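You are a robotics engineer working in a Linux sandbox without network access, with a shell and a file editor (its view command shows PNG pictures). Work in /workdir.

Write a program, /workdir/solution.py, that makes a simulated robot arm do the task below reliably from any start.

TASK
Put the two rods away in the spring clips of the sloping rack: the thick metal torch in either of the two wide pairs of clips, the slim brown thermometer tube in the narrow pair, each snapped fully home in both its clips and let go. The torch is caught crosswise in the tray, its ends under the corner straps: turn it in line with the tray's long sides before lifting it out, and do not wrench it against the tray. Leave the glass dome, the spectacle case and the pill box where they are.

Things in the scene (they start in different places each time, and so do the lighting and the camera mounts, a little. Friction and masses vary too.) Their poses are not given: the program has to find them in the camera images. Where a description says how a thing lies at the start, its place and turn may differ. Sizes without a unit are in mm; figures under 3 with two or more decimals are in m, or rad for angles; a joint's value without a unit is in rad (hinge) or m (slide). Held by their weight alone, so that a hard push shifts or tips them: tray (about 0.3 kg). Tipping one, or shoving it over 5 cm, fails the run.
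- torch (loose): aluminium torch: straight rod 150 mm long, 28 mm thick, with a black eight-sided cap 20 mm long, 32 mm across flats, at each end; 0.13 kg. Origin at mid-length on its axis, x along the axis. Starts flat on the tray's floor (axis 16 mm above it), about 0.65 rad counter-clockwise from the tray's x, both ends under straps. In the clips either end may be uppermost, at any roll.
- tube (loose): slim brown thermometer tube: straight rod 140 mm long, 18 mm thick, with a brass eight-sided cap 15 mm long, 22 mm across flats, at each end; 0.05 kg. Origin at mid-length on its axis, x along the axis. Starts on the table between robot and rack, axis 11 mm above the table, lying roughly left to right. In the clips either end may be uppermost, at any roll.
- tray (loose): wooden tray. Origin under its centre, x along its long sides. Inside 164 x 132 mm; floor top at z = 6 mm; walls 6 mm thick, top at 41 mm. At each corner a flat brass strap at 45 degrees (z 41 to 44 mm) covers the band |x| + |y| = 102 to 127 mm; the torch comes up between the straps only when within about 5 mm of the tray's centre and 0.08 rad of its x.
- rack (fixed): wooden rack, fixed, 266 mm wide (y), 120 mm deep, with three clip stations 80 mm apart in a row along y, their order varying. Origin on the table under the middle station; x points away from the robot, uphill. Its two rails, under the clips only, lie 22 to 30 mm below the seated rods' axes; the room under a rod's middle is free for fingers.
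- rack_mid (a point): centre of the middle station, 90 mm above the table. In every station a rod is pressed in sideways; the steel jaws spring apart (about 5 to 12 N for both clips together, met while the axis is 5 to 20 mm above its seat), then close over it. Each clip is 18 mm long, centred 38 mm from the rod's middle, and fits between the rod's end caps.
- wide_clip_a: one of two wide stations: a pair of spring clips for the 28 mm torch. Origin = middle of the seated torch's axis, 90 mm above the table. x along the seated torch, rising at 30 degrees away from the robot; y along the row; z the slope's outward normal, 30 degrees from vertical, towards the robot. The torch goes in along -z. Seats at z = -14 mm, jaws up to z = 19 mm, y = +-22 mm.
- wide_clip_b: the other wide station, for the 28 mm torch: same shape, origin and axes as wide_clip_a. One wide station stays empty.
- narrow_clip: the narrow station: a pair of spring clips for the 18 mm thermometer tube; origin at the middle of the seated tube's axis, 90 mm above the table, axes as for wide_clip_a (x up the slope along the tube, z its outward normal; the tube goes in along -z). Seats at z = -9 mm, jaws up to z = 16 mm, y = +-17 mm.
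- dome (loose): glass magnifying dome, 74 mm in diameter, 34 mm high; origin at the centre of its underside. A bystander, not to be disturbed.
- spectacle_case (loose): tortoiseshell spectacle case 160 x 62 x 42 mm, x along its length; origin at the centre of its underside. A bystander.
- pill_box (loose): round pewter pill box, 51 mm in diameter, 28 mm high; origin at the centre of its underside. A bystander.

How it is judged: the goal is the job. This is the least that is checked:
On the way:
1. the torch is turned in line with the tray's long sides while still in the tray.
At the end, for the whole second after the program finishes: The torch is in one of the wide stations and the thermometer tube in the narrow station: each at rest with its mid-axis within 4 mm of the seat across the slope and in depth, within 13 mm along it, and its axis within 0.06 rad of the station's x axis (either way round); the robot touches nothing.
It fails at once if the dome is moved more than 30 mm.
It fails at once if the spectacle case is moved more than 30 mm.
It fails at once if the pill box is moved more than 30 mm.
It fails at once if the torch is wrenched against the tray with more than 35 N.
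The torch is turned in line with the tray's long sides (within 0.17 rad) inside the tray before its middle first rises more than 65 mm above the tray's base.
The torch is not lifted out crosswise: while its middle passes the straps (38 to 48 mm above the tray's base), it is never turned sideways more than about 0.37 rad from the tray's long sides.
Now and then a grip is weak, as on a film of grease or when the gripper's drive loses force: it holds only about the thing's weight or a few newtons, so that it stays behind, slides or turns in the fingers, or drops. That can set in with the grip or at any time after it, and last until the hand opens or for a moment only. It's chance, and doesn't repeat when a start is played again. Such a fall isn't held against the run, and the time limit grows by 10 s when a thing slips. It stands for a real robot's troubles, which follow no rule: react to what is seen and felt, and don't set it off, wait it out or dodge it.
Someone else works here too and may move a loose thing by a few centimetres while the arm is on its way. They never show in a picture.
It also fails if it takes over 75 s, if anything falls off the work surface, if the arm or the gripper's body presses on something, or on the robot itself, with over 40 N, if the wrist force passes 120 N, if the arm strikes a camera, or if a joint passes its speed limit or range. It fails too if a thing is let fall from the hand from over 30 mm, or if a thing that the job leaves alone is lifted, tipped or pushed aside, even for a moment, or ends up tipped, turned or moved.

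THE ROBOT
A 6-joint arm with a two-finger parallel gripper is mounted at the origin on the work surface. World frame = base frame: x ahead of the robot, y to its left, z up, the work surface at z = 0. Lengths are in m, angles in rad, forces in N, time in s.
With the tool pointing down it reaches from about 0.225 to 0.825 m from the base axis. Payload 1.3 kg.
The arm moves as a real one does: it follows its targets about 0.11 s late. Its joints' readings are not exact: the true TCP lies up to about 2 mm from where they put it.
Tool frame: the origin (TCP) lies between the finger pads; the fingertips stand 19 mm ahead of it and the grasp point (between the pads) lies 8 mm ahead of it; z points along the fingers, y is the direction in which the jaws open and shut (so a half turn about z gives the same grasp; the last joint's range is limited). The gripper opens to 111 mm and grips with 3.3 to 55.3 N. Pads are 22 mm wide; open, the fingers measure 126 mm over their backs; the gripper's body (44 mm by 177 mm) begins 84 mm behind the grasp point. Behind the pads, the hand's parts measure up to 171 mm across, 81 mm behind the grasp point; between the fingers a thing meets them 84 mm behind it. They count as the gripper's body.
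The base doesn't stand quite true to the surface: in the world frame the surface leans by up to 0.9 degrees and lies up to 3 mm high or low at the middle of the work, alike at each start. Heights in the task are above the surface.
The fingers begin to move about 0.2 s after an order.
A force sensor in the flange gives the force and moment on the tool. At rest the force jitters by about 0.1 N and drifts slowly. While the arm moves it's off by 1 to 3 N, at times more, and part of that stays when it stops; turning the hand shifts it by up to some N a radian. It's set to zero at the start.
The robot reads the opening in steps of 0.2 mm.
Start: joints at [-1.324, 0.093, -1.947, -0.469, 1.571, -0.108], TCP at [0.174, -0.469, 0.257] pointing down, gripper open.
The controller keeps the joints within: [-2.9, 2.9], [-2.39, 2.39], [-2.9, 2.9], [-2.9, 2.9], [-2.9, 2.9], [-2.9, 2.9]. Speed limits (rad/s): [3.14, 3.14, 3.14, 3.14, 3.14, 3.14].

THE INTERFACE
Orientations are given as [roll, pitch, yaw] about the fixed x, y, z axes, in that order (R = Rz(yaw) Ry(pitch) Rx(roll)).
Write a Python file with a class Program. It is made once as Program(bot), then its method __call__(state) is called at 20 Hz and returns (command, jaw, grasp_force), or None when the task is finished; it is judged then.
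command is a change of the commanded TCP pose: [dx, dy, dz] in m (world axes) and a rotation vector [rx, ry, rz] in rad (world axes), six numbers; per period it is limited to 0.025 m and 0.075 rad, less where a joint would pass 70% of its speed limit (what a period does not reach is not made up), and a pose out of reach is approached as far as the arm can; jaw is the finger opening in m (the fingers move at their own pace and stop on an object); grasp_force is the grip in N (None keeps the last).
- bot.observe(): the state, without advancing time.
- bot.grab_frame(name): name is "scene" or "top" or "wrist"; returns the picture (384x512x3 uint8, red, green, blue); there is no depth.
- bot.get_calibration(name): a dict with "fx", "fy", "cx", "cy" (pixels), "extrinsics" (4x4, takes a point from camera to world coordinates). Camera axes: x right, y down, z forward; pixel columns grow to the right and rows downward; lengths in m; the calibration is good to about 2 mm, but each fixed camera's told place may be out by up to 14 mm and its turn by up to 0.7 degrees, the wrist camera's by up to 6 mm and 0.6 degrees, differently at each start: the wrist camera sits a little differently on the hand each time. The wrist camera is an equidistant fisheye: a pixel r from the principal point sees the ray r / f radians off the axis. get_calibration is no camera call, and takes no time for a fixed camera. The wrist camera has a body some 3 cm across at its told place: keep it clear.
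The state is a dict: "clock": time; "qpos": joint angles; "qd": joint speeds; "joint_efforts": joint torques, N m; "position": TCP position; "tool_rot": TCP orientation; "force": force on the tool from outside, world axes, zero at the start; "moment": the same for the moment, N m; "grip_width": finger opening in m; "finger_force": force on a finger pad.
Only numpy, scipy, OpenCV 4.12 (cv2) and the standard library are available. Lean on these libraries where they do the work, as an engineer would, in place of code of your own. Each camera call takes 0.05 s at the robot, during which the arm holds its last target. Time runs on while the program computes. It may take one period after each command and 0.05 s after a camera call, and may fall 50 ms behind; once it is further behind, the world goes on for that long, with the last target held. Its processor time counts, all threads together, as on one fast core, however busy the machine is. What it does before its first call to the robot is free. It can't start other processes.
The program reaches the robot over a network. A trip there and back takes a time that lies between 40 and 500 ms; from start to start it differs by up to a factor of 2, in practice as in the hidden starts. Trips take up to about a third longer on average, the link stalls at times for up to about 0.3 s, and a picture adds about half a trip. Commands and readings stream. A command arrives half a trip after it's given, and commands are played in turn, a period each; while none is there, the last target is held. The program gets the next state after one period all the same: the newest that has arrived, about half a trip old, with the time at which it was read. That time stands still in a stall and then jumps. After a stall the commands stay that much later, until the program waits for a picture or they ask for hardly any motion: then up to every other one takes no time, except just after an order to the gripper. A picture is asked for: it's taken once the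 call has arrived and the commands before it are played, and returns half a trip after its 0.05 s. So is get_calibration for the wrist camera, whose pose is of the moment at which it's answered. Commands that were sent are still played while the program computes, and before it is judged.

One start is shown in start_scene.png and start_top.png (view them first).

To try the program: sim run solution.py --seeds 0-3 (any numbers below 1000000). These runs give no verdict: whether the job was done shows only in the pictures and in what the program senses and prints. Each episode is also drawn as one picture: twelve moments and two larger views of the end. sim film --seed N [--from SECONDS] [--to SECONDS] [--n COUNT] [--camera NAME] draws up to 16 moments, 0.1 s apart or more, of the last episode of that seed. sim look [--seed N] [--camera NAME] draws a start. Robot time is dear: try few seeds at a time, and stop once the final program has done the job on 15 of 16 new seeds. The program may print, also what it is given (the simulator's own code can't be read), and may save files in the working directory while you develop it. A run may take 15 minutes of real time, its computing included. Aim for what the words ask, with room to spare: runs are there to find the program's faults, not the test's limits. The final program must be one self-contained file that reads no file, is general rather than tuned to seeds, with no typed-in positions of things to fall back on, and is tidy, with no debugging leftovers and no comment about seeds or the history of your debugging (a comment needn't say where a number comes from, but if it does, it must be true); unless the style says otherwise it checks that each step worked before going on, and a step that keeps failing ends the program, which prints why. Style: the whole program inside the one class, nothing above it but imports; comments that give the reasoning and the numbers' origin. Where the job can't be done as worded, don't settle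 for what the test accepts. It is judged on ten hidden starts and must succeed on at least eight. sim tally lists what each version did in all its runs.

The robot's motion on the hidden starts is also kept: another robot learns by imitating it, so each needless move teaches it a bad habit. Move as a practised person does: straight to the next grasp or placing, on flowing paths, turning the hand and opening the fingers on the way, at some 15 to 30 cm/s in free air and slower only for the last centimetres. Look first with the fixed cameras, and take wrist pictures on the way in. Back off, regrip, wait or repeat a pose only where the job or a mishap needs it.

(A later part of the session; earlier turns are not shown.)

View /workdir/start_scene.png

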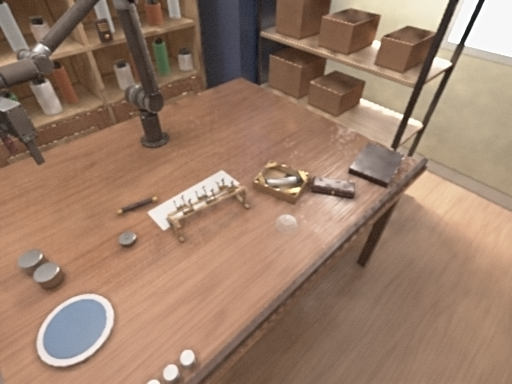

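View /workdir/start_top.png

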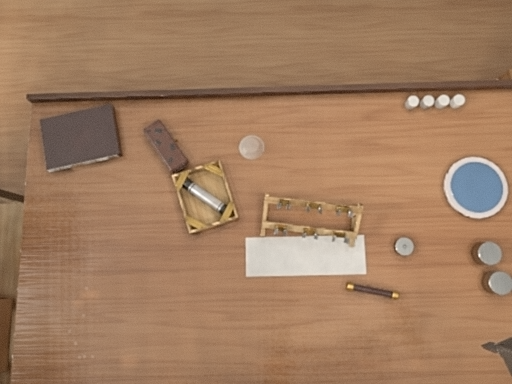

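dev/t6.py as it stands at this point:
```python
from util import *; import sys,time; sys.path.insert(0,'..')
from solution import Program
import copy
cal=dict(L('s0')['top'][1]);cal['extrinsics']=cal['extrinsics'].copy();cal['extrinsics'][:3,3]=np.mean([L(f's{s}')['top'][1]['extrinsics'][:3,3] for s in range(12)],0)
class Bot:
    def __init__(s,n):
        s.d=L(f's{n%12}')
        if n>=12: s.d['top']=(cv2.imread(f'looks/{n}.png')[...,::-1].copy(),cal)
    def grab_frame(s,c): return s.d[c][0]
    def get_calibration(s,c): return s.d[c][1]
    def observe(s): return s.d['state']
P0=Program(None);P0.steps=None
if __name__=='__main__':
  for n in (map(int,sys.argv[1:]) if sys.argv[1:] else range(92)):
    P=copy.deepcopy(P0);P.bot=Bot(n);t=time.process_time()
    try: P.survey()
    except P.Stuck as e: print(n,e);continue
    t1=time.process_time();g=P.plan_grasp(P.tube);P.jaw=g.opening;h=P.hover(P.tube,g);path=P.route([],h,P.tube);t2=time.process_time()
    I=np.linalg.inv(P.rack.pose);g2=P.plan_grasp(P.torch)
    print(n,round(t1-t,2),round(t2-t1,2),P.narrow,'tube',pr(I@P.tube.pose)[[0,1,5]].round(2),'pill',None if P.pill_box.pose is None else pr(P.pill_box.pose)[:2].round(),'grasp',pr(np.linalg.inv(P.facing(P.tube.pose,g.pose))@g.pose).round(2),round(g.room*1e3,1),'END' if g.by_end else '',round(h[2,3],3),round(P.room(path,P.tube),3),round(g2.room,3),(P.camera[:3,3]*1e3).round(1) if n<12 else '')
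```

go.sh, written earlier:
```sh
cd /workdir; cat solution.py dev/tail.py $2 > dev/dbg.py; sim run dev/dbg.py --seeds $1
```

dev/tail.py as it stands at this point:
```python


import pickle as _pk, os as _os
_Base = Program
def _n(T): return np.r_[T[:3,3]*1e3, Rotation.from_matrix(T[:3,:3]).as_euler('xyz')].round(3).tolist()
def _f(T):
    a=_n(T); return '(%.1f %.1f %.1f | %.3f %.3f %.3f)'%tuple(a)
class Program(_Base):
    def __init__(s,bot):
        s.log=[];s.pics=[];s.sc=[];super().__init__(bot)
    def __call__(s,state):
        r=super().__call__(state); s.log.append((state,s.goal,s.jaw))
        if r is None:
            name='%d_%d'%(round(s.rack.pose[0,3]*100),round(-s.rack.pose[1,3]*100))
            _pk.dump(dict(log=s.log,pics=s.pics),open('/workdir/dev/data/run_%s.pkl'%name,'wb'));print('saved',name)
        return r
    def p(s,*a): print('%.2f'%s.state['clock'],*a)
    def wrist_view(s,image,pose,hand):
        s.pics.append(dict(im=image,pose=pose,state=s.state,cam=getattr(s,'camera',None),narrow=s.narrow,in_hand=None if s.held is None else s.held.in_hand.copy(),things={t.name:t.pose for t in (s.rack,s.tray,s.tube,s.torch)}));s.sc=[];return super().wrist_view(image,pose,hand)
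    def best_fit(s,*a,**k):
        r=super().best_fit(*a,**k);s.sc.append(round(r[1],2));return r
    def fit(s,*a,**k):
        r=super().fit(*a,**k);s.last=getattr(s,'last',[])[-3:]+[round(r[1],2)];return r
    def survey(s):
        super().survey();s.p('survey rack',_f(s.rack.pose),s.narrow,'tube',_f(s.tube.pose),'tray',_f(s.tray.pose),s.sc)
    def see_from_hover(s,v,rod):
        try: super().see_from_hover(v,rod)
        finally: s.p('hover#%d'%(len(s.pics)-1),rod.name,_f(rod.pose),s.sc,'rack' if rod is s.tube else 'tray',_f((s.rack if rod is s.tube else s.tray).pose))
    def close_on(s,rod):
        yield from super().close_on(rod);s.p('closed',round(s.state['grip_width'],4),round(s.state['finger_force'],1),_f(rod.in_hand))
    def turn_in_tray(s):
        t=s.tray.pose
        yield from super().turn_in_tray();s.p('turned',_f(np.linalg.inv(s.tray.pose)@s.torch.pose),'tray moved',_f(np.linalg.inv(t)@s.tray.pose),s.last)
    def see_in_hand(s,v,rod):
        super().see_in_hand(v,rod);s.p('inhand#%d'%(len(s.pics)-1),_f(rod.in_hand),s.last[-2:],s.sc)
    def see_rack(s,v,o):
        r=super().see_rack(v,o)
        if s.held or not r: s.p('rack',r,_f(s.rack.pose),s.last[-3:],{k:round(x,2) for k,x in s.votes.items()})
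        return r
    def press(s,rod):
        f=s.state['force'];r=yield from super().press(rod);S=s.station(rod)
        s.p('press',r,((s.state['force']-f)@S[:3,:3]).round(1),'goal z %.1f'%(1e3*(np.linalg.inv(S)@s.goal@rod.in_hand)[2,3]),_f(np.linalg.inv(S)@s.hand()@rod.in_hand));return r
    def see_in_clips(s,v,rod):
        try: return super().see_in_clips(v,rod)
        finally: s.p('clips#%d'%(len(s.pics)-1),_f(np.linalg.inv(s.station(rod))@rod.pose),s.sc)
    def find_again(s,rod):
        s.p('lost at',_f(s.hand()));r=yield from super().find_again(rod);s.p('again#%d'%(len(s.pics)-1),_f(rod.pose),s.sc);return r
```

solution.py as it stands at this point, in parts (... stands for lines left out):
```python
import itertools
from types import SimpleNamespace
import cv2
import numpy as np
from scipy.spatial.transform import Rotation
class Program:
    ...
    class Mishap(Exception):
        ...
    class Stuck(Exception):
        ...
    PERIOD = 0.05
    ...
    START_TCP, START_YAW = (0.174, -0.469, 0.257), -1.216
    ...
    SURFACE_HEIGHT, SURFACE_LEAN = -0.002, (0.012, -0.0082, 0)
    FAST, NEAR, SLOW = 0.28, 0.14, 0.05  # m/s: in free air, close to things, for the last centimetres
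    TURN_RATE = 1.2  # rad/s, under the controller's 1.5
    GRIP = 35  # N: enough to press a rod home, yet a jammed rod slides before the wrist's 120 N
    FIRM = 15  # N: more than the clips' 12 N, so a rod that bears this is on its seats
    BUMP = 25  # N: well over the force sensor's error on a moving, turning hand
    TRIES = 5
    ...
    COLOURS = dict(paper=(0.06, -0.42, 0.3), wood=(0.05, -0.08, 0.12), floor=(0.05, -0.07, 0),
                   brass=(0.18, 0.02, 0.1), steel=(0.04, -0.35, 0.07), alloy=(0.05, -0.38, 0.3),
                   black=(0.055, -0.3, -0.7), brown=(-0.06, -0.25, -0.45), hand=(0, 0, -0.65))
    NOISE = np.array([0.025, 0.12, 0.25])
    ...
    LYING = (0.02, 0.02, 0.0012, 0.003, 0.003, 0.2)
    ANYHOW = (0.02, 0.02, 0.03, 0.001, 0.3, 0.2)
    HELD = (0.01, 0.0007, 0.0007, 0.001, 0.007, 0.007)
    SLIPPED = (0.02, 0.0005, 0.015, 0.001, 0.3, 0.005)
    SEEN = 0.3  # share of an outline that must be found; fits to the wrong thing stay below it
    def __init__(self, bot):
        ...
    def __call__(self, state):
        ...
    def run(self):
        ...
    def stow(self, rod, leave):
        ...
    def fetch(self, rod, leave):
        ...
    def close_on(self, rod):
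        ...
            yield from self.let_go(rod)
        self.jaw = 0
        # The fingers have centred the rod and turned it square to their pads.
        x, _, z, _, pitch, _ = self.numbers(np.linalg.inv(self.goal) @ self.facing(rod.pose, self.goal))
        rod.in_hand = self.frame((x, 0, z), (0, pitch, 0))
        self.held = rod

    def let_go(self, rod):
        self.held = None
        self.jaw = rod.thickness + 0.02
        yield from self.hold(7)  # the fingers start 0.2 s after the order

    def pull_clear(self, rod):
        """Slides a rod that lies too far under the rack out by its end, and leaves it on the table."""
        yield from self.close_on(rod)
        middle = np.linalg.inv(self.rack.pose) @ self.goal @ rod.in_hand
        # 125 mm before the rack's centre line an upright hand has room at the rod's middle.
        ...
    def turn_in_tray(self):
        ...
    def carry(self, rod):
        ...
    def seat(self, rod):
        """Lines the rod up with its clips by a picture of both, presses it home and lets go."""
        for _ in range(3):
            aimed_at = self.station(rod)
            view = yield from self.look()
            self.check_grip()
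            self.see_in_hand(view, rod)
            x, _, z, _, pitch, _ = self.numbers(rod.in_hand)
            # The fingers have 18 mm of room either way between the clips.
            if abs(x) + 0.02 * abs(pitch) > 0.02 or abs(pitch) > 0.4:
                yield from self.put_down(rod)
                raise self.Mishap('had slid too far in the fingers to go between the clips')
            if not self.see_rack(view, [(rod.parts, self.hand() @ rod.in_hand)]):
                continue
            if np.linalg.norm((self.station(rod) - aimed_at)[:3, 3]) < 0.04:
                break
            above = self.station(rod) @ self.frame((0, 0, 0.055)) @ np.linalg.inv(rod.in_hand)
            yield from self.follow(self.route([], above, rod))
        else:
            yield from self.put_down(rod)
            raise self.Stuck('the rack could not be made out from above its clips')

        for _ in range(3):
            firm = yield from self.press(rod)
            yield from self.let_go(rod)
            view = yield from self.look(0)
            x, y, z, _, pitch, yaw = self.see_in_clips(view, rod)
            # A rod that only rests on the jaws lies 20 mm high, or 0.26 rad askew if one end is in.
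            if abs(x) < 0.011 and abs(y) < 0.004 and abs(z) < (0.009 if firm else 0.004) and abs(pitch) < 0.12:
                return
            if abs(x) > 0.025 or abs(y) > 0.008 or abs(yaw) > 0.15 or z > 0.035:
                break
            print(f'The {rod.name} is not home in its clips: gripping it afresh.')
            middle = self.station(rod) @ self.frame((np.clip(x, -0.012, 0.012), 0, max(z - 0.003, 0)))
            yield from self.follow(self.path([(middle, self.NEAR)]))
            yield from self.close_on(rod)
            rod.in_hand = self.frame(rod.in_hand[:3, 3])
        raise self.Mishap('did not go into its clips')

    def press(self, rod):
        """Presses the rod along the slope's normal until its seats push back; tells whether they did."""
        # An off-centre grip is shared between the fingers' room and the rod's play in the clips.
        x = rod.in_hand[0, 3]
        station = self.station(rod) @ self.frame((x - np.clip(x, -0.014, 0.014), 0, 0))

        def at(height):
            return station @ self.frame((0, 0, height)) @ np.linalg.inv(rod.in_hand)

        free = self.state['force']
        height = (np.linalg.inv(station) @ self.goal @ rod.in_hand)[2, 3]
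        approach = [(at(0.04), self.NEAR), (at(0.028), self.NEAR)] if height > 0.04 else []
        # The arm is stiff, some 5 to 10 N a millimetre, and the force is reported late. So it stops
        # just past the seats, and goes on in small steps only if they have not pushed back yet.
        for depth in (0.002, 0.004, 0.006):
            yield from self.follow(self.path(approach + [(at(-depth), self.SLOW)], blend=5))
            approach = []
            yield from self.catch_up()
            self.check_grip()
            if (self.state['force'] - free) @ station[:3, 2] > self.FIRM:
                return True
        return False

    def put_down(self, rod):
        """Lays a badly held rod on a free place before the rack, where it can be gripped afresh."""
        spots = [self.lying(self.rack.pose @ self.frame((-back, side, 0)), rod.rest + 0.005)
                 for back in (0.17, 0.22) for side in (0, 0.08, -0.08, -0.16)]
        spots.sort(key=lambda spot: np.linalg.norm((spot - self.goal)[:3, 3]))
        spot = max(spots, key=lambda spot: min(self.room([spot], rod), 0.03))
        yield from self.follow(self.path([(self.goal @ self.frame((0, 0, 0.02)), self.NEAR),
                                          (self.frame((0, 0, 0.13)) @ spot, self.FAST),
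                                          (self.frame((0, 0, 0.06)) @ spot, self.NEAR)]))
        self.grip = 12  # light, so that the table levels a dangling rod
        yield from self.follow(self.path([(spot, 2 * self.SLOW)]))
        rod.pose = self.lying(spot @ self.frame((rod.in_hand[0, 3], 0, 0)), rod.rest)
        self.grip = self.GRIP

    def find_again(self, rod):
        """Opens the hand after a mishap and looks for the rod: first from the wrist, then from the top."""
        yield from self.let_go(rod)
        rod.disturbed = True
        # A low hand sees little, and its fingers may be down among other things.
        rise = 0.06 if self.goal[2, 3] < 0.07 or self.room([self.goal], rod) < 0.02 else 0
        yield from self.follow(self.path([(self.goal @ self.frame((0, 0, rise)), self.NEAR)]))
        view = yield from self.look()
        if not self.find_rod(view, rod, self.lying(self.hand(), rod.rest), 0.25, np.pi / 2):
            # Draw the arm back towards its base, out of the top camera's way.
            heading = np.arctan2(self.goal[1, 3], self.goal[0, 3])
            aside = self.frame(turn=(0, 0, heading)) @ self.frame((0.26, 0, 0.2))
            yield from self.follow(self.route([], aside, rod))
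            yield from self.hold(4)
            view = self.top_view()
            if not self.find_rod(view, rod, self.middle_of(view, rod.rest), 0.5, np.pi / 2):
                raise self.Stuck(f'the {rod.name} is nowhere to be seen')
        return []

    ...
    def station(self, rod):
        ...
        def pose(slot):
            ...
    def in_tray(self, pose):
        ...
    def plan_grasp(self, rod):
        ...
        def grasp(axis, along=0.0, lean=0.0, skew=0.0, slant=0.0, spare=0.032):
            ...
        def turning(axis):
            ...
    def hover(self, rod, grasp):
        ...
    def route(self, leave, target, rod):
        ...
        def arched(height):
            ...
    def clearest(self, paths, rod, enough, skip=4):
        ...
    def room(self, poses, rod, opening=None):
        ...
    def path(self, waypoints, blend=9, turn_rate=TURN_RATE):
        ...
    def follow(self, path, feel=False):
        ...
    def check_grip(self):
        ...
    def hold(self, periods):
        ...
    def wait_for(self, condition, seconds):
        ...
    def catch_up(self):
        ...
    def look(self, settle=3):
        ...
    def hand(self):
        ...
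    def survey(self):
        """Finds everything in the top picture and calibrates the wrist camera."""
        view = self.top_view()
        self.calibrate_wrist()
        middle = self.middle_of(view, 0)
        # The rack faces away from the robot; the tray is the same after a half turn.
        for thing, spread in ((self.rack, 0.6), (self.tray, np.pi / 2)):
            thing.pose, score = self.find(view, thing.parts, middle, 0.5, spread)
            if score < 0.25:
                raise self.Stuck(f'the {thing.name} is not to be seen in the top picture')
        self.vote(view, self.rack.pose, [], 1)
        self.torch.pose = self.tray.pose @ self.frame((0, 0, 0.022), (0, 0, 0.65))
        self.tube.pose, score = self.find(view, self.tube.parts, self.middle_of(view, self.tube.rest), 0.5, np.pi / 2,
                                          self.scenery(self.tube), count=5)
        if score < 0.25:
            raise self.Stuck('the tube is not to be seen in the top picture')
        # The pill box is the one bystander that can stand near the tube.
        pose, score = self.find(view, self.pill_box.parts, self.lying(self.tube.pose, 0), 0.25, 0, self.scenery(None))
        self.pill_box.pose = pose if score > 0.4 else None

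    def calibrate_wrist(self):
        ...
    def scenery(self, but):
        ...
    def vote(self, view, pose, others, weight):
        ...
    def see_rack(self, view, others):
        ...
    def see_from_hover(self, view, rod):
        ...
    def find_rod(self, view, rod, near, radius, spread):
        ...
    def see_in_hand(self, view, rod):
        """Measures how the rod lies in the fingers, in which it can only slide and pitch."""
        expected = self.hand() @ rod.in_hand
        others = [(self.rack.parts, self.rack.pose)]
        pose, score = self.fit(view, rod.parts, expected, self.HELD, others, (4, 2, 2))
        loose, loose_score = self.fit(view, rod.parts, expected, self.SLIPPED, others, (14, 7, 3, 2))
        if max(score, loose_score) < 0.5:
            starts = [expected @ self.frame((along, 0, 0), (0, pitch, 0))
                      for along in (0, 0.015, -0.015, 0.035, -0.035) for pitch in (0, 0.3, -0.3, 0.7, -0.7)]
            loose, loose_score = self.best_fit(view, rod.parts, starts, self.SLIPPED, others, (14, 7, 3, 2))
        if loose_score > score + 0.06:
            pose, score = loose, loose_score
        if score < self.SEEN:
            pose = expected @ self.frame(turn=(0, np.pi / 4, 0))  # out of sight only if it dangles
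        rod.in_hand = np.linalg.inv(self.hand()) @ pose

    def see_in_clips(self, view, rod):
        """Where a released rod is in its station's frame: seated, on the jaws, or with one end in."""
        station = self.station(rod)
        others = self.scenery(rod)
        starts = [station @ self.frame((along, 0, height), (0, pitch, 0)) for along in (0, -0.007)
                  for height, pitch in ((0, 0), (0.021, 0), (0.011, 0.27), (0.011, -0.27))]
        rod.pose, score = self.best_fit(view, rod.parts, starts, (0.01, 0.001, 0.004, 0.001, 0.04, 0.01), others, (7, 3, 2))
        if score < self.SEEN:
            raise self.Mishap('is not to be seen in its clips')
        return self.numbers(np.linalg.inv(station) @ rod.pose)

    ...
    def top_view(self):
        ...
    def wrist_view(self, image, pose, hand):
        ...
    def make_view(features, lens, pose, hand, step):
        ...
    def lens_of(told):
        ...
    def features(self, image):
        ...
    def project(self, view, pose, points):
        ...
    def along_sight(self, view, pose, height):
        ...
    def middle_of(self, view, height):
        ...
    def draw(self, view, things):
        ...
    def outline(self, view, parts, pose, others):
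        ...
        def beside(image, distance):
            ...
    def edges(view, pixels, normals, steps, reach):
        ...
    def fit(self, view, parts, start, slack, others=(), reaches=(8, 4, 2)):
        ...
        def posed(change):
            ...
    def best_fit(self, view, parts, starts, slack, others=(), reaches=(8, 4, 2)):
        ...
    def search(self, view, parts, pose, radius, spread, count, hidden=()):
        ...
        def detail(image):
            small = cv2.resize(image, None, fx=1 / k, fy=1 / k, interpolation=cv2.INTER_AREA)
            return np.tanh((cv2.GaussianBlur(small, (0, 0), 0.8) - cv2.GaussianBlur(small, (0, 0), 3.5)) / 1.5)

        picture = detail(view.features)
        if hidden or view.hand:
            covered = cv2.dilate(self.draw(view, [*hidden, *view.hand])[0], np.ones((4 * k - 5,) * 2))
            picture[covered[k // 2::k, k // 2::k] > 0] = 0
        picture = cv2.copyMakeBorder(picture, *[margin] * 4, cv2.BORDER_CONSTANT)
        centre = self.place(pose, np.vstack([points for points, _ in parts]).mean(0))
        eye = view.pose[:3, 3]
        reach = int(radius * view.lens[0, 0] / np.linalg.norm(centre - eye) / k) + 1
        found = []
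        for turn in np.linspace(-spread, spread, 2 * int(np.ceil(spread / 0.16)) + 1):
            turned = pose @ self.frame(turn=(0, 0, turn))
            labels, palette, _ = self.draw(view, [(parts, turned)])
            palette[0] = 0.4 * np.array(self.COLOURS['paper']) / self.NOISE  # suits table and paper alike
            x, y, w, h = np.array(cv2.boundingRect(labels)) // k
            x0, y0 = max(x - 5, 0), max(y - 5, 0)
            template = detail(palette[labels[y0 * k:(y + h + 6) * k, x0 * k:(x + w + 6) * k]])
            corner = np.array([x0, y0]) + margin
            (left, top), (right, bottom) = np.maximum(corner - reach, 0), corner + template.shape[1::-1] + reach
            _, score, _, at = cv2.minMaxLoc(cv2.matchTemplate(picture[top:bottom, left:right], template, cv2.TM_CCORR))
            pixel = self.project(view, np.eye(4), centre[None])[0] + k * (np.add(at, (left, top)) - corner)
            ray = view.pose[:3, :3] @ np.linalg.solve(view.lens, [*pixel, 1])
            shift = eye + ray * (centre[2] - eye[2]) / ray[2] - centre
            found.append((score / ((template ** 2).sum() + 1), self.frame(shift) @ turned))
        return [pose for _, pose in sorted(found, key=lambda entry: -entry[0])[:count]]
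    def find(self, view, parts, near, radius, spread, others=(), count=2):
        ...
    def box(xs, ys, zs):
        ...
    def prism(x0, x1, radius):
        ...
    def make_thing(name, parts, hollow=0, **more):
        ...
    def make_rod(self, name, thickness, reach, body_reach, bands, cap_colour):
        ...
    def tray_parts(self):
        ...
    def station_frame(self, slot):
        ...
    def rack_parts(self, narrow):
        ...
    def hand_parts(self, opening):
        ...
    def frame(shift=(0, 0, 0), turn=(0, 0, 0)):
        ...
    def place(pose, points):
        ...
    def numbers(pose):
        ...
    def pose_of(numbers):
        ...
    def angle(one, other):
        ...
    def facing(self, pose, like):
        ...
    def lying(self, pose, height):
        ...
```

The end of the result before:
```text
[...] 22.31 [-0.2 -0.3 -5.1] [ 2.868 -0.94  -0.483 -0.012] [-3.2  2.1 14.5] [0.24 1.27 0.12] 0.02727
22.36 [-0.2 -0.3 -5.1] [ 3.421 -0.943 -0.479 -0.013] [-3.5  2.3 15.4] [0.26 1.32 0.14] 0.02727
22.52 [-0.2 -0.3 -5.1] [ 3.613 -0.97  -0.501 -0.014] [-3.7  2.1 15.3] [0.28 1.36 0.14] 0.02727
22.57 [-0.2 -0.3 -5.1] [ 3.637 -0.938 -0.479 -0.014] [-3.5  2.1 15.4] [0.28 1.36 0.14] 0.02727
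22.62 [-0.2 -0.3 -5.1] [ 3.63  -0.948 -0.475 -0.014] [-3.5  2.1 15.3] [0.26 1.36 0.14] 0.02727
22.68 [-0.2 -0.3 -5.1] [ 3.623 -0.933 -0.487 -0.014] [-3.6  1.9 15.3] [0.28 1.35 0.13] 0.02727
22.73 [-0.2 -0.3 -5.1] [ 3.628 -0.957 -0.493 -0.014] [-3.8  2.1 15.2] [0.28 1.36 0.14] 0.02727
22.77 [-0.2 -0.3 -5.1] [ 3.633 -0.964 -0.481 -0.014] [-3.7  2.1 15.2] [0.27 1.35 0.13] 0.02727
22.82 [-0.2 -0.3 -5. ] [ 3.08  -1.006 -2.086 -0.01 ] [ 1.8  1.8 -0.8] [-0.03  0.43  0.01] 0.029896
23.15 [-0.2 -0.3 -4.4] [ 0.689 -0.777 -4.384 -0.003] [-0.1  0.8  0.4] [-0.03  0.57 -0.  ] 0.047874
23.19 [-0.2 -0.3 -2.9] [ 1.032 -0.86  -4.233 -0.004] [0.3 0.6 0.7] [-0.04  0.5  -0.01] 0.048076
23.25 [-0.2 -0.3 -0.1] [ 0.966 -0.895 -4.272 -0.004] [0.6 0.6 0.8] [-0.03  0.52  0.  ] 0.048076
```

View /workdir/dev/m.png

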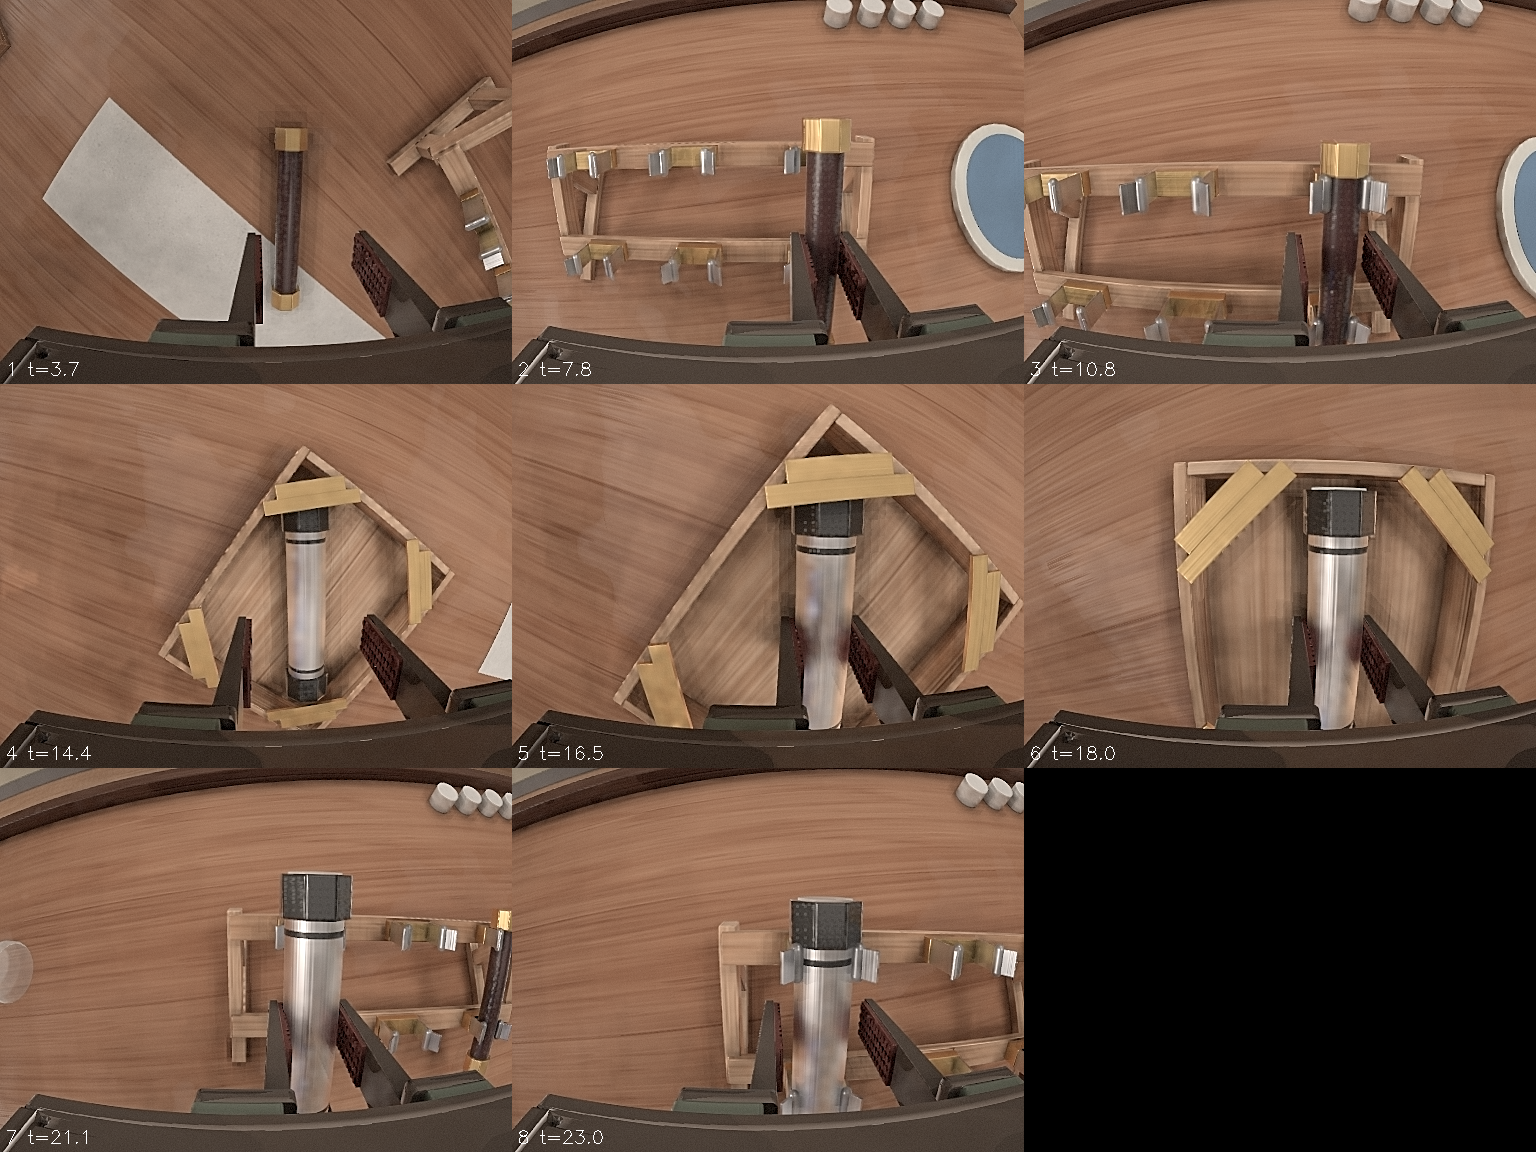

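```bash
cd /workdir; python3 - <<'E'
s=open('solution.py').read()
def rep(a,b):
    global s
    assert s.count(a)==1,(s.count(a),a); s=s.replace(a,b)
rep("FIRM = 15 ","FIRM = 14 ")
a=s.index("        # An off-centre grip is shared");b=s.index("    def put_down")
s=s[:a]+'''        # A released rod slides down to its upper cap, 8 mm on, so it is put in a little low. An off-centre
        # grip is shared between the fingers' room and that play.
        x = rod.in_hand[0, 3]
        station = self.station(rod) @ self.frame((np.clip(-0.002, x - 0.014, x + 0.014), 0, 0))

        def at(height):
            return station @ self.frame((0, 0, height)) @ np.linalg.inv(rod.in_hand)

        free = self.state['force']
        height = (np.linalg.inv(station) @ self.goal @ rod.in_hand)[2, 3]
        approach = [(at(0.042), 2 * self.SLOW), (at(0.028), 2 * self.SLOW)] if height > 0.045 else []
        # The force is reported too late to stop on, but the arm is a spring of some 3 N a millimetre
        # (measured): it aims 6 mm past the seats, and further only if they have not pushed back by then.
        for depth in (0.006, 0.01):
            yield from self.follow(self.path(approach + [(at(-depth), self.SLOW)], blend=7))
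            approach = []
            yield from self.catch_up()
            self.check_grip()
            firm = (self.state['force'] - free) @ station[:3, 2] > self.FIRM
            if firm:
                break
        # Ease off while the fingers start to open, so that the hand does not spring forward.
        yield from self.let_go(rod, self.path([(at(0), self.SLOW)], blend=3))
        return firm

'''+s[b:]
rep('''    def let_go(self, rod):
        self.held = None
        self.jaw = rod.thickness + 0.02
        yield from self.hold(7)  # the fingers start 0.2 s after the order
''','''    def let_go(self, rod, meanwhile=()):
        self.held = None
        self.jaw = rod.thickness + 0.02
        yield from meanwhile
        yield from self.hold(8 - len(meanwhile))  # the fingers start 0.2 s after the order
''')
rep('''            firm = yield from self.press(rod)
            yield from self.let_go(rod)
''','''            firm = yield from self.press(rod)
''')
rep("abs(x) < 0.011 and","abs(x) < 0.013 and")
rep('''        if loose_score > score + 0.06:
            pose, score = loose, loose_score
''','''        # One picture gives depth only to 3 mm or so; within that, the grip is trusted to have held.
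        moved = np.linalg.norm((loose - pose)[:3, 3]) > 0.005 or self.angle(loose, pose) > 0.06
        if moved and loose_score > score + 0.04:
            pose, score = loose, loose_score
''')
rep('''        station = self.station(rod)
        others = self.scenery(rod)
        starts = [station''','''        station = self.station(rod)
        # Measuring against the rack in the same picture takes the arm's errors out.
        rack, score = self.fit(view, self.rack.parts, self.rack.pose, self.LYING, [(rod.parts, station)])
        if score > 0.25:
            station = rack @ np.linalg.inv(self.rack.pose) @ station
        others = self.scenery(rod)
        starts = [station''')
rep('''        self.tube.pose, score = self.find(view, self.tube.parts, self.middle_of(view, self.tube.rest), 0.5, np.pi / 2,
                                          self.scenery(self.tube), count=5)
        if score < 0.25:
''','''        others = self.scenery(self.tube)
        fits = [self.find(view, self.tube.parts, self.middle_of(view, self.tube.rest), 0.5, np.pi / 2, others, 5)]
        if fits[0][1] < 0.55:  # it may be half hidden under the rack: try every turn there
            starts = self.search(view, self.tube.parts, self.lying(self.rack.pose, self.tube.rest), 0.08, np.pi / 2, 21)
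            fits.append(self.best_fit(view, self.tube.parts, starts, self.LYING, others, (5, 2)))
        self.tube.pose, score = max(fits, key=lambda fit: fit[1])
        if score < 0.25:
''')
rep('''            found.append((score / ((template ** 2).sum() + 1), self.frame(shift) @ turned))
''','''            if np.linalg.norm((centre + shift)[:2]) < 0.85:  # anything farther is out of the arm's reach
                found.append((score / ((template ** 2).sum() + 1), self.frame(shift) @ turned))
''')
rep('''[:count]]
''','''[:count]] or [pose]
''')
rep("self.lying(self.tube.pose, 0), 0.25, 0,","self.lying(self.tube.pose, 0), 0.16, 0,")
open('solution.py','w').write(s)
s=open('dev/tail.py').read()
a=s.index("    def press(");b=s.index("    def see_in_clips")
s=s[:a]+'''    def press(s,rod):
        s.f0=s.state['force'];return (yield from super().press(rod))
    def catch_up(s):
        yield from super().catch_up();rod=s.held;S=s.station(rod)
        s.p('press',((s.state['force']-s.f0)@S[:3,:3]).round(1),'goal z %.1f'%(1e3*(np.linalg.inv(S)@s.goal@rod.in_hand)[2,3]),_f(np.linalg.inv(S)@s.hand()@rod.in_hand),round(s.state['finger_force']))
    def see_in_clips(s,v,rod):
        r=super().see_in_clips(v,rod);s.p('clips#%d'%(len(s.pics)-1),(r*(1e3,1e3,1e3,1,1,1)).round(2),s.sc);return r
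'''+s[s.index("    def find_again"):]
open('dev/tail.py','w').write(s)
E
cd dev; python3 t6.py 11 47 48 54 71 73 74 79 10 34 63; bash go.sh 1-4
```

```text
11 0.39 0.08 0 tube [-60.65 -67.48   0.91] pill [ 357. -272.] grasp [-10.     1.01   6.26  -0.16   0.    -0.  ] 6.8  0.12 0.03 0.028 [  75.7  -24.3 -149. ]
47 0.37 0.12 -1 tube [-28.3    2.15  -1.12] pill [ 435. -298.] grasp [-50.05   0.08   6.69  -0.    -1.     0.3 ] 7.4 END 0.126 0.032 0.028 
48 0.39 0.13 1 tube [-47.49  12.89   1.81] pill None grasp [-50.07   0.06   6.69  -0.    -1.     0.3 ] 9.6 END 0.117 0.03 0.028 
54 0.36 0.02 -1 tube [-130.44    6.28   -1.46] pill None grasp [ 0.    0.    2.51 -0.    0.    0.  ] 7.4  0.089 0.047 0.028 
71 0.46 0.18 0 tube [37.78 17.29 -1.32] pill [ 409. -238.] grasp [-50.08   0.07   7.11  -0.    -1.     0.  ] -10.7 END 0.148 0.02 0.028 
73 0.36 0.13 1 tube [-64.17   7.35   1.5 ] pill None grasp [-49.91  -0.04   6.7    0.    -1.    -0.3 ] 8.5 END 0.124 0.028 0.028 
74 0.49 0.15 1 tube [ 2.81 35.92 -0.75] pill None grasp [-50.04   0.1    7.16  -0.    -1.     0.6 ] 8.9 END 0.106 0.026 0.028 
79 0.49 0.02 0 tube [-143.41  143.72   -1.04] pill None grasp [-0.   0.   2.5 -0.   0.   0. ] 50.0  0.091 0.05 0.028 
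10 0.48 0.02 1 tube [-129.62  122.86   -1.65] pill None grasp [-0.   0.   2.5 -0.   0.   0. ] 10.2  0.09 0.049 0.028 [  74.1  -20.1 -150.1]
34 0.48 0.03 -1 tube [-107.36   27.11   -1.6 ] pill None grasp [ 0.   -0.36  4.45  0.08  0.    0.  ] 13.5  0.092 0.034 0.028 
63 0.52 0.02 1 tube [-117.36  -89.25    1.55] pill None grasp [ 0.   -0.36  4.44  0.08  0.    0.  ] 14.3  0.092 0.044 0.028 
seed 1: ran (22.42 s, 1.04 s of it while the program computed)
  peaks (forces smoothed over 0.04 s; joint_speed as a share of its limit): {'wrist_N': 16.13, 'joint_speed': 0.39}
  printed:
    0.37 survey rack (660.4 -19.2 3.1 | 0.012 -0.008 -0.014) -1 tube (502.8 -210.7 10.6 | -0.003 -0.014 1.212) tray (535.2 196.1 4.7 | 0.010 -0.011 0.235) [0.86, 0.51, 0.56, 0.68, 0.73]
    3.06 rack False (660.4 -19.2 3.1 | 0.012 -0.008 -0.014) [0.67, 0.61, 0.73] {-1: 0.54, 0: 0.51, 1: 0.51}
    3.06 hover#1 tube (513.8 -227.9 10.5 | 0.000 -0.014 1.163) [0.41, 0.22] rack (660.4 -19.2 3.1 | 0.012 -0.008 -0.014)
    4.85 closed 0.0174 34.9 (0.0 0.0 -2.6 | 0.000 0.000 0.000)
    7.76 inhand#2 (0.3 0.3 -2.7 | 0.000 0.000 0.000) [0.55, 0.57] []
    7.76 rack True (669.1 -36.0 3.8 | 0.013 -0.008 -0.023) [0.42, 0.4, 0.41] {-1: 1.39, 0: 1.3, 1: 1.34}
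    9.46 press [-3.9  2.  15.5] goal z -6.0 (2.1 -0.7 -1.2 | -0.003 -0.013 -0.006) 35
    10.03 clips#3 [-1.05e+01 -4.20e-01 -2.56e+00 -0.00e+00  1.00e-02 -0.00e+00] [0.51]
    12.47 hover#4 torch (548.5 181.5 25.9 | 0.000 -0.015 0.911) [0.52, 0.43, 0.2] tray (549.4 183.1 4.5 | 0.010 -0.011 0.265)
    14.29 closed 0.0273 35.0 (-0.0 0.0 0.0 | 0.000 0.000 0.000)
    15.93 turned (-2.6 -0.8 22.3 | -0.003 0.002 0.002) tray moved (0.7 -0.5 -0.1 | -0.000 -0.000 -0.002) [0.49, 0.36, 0.54, 0.31]
    17.79 inhand#7 (-1.0 -0.0 0.0 | 0.000 -0.000 -0.001) [0.08, 0.05] [0.36]
    17.79 rack True (667.0 -34.5 1.9 | 0.013 -0.008 -0.023) [0.38, 0.35, 0.37] {-1: 2.15, 0: 2.01, 1: 2.08}
    19.57 press [-3.7 -1.7 16.9] goal z -6.0 (3.0 -2.4 -0.8 | -0.005 -0.016 -0.002) 35
    20.13 clips#8 [-1.023e+01 -3.400e-01  1.410e+00  0.000e+00  1.000e-02  0.000e+00] [0.32]
    Both rods are seated in their clips.
    saved 67_3
seed 2: ran (23.68 s, 0.92 s of it while the program computed)
  peaks (forces smoothed over 0.04 s; joint_speed as a share of its limit): {'wrist_N': 23.29, 'joint_speed': 0.4}; upsets: ['tube was moved 19 mm at 2.4 s']
  printed:
    0.34 survey rack (620.6 -189.7 0.8 | 0.011 -0.008 0.044) 1 tube (433.6 -55.8 11.9 | -0.006 -0.013 1.408) tray (382.1 280.0 4.5 | 0.014 -0.005 -0.234) [0.85, 0.39, 0.51, 0.73, 0.0]
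    3.33 hover#1 tube (437.2 -64.0 11.4 | 0.000 -0.013 1.408) [0.41, 0.68, 0.68] rack (608.7 -188.4 0.7 | 0.012 -0.009 0.060)
    5.12 closed 0.0172 35.0 (0.0 0.0 -3.1 | 0.000 0.000 0.000)
    7.88 inhand#2 (0.9 0.2 -3.3 | 0.000 -0.001 -0.003) [0.64, 0.69] []
    7.88 rack True (609.3 -183.1 -0.2 | 0.013 -0.009 0.056) [0.34, 0.34, 0.36] {-1: 1.74, 0: 1.65, 1: 1.94}
    9.47 press [-4.9 -0.8 21.6] goal z -6.0 (2.2 -4.7 0.6 | -0.014 -0.018 -0.007) 35
    10.03 clips#3 [-8.48 -0.69 -1.36 -0.    0.01 -0.  ] [0.58]
    12.84 hover#4 torch (363.3 269.8 25.7 | 0.000 -0.012 0.375) [0.51, 0.56, 0.39] tray (363.3 270.5 4.7 | 0.013 -0.005 -0.248)
    14.65 closed 0.0273 35.0 (-0.0 0.0 0.0 | 0.000 0.000 0.000)
    16.23 turned (0.2 -0.1 21.6 | -0.002 -0.001 0.006) tray moved (0.5 -0.9 -0.1 | 0.000 0.000 -0.004) [0.48, 0.59, 0.51, 0.47]
    19.23 inhand#7 (-0.2 -0.2 0.2 | -0.000 -0.002 -0.002) [0.47, 0.55] []
    19.23 rack True (608.8 -185.8 -0.3 | 0.012 -0.009 0.047) [0.29, 0.3, 0.34] {-1: 2.32, 0: 2.25, 1: 2.61}
    20.82 press [-6.4  3.7 23.6] goal z -6.0 (1.3 -3.6 0.6 | -0.008 -0.016 -0.002) 35
    21.38 clips#8 [-9.13 -1.    3.42 -0.    0.01 -0.  ] [0.44]
    Both rods are seated in their clips.
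    saved 61_19
seed 3: ran (22.72 s, 0.96 s of it while the program computed)
  peaks (forces smoothed over 0.04 s; joint_speed as a share of its limit): {'wrist_N': 28.44, 'joint_speed': 0.51}; upsets: ['tube was moved 25 mm at 1.9 s']
  printed:
    0.38 survey rack (548.4 -85.3 1.5 | 0.010 -0.010 0.192) -1 tube (424.1 -125.8 11.0 | -0.006 -0.013 1.382) tray (549.5 177.9 4.7 | 0.011 -0.009 0.062) [0.88, 0.44, 0.52, 0.79, 0.39]
    3.19 hover#1 tube (409.4 -91.9 10.8 | 0.000 -0.013 1.375) [0.44, 0.64, 0.65] rack (546.2 -75.2 1.8 | 0.010 -0.010 0.179)
    5.11 closed 0.0174 35.0 (0.0 0.0 -3.1 | 0.000 0.000 0.000)
    7.98 inhand#2 (0.2 0.2 -3.2 | 0.000 -0.000 -0.001) [0.55, 0.62] []
    7.98 rack True (546.6 -71.8 1.4 | 0.011 -0.010 0.183) [0.37, 0.32, 0.34] {-1: 2.09, 0: 1.71, 1: 1.74}
    9.57 press [-6.2  5.7 26.8] goal z -6.0 (-0.8 -3.3 0.3 | -0.010 -0.012 -0.008) 35
    10.14 clips#3 [-7.88 -2.24  4.51 -0.    0.01 -0.01] [0.41]
    12.78 hover#4 torch (545.5 190.9 26.2 | 0.000 -0.014 0.675) [0.55, 0.53, 0.26] tray (547.3 192.2 5.0 | 0.011 -0.009 0.045)
    14.56 closed 0.0273 35.0 (-0.0 0.0 0.0 | 0.000 0.000 0.000)
    16.20 turned (-1.7 -0.2 21.8 | -0.005 0.001 0.005) tray moved (0.5 -0.4 0.1 | 0.001 0.000 -0.002) [0.49, 0.53, 0.57, 0.42]
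    18.27 inhand#7 (-0.1 -0.2 0.3 | 0.000 -0.001 -0.001) [0.46, 0.57] []
    18.27 rack True (543.5 -70.7 0.0 | 0.011 -0.010 0.179) [0.4, 0.36, 0.4] {-1: 2.9, 0: 2.43, 1: 2.53}
    19.86 press [-6.5 -1.9 24.2] goal z -6.0 (0.5 -3.7 0.5 | -0.016 -0.017 -0.001) 35
    20.43 clips#8 [-7.63 -0.01  5.   -0.   -0.01  0.  ] [0.58]
    Both rods are seated in their clips.
    saved 54_7
seed 4: ran (23.46 s, 1.16 s of it while the program computed)
  peaks (forces smoothed over 0.04 s; joint_speed as a share of its limit): {'wrist_N': 22.45, 'joint_speed': 0.4}
  printed:
    0.47 survey rack (612.5 -138.0 1.4 | 0.012 -0.008 -0.032) 1 tube (501.7 -70.5 12.3 | -0.005 -0.014 1.295) tray (465.7 119.5 3.2 | 0.010 -0.011 0.246) [0.82, 0.49, 0.46, 0.68, 0.39]
    3.61 hover#1 tube (514.1 -69.1 12.3 | 0.000 -0.014 1.302) [0.28, 0.41, 0.29] rack (625.6 -142.0 1.0 | 0.012 -0.008 -0.029)
    5.57 closed 0.0174 34.7 (0.0 0.0 -2.8 | 0.000 0.000 0.000)
    8.39 inhand#2 (1.6 0.4 -2.9 | 0.000 0.001 0.003) [0.57, 0.58] []
    8.39 rack True (623.7 -138.1 0.6 | 0.012 -0.008 -0.034) [0.37, 0.35, 0.4] {-1: 1.69, 0: 1.6, 1: 1.85}
    10.02 press [-5.1  0.1 22.1] goal z -6.0 (2.3 -2.7 0.2 | -0.008 -0.018 -0.006) 35
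    10.63 clips#3 [-8.97 -0.75 -0.1   0.   -0.02 -0.  ] [0.6]
    12.83 hover#4 torch (477.0 119.2 24.9 | 0.000 -0.015 0.898) [0.54, 0.51, 0.34] tray (475.7 120.3 4.2 | 0.009 -0.011 0.272)
    14.66 closed 0.0273 35.0 (0.0 0.0 0.0 | 0.000 0.000 0.000)
    16.34 turned (-0.2 -0.2 21.4 | -0.003 -0.001 -0.000) tray moved (-0.4 -0.7 -0.1 | 0.002 -0.000 -0.001) [0.55, 0.55, 0.56, 0.45]
    18.71 inhand#7 (-1.2 -0.4 0.1 | -0.000 -0.001 -0.003) [0.07, 0.07] [0.45]
    18.71 rack True (625.7 -136.9 1.4 | 0.012 -0.008 -0.030) [0.27, 0.31, 0.32] {-1: 2.24, 0: 2.22, 1: 2.49}
    20.52 press [-4.5 -1.5 20.5] goal z -6.0 (2.3 -4.3 0.1 | -0.012 -0.015 -0.003) 35
    21.13 clips#8 [-10.    -0.85   4.9    0.     0.    -0.  ] [0.46]
    Both rods are seated in their clips.
    saved 63_14
seed 1 drawn, picture: /workdir/pics/film_19_1.png
seed 2 drawn, picture: /workdir/pics/film_19_2.png
seed 3 drawn, picture: /workdir/pics/film_19_3.png
seed 4 drawn, picture: /workdir/pics/film_19_4.png
4 run
```

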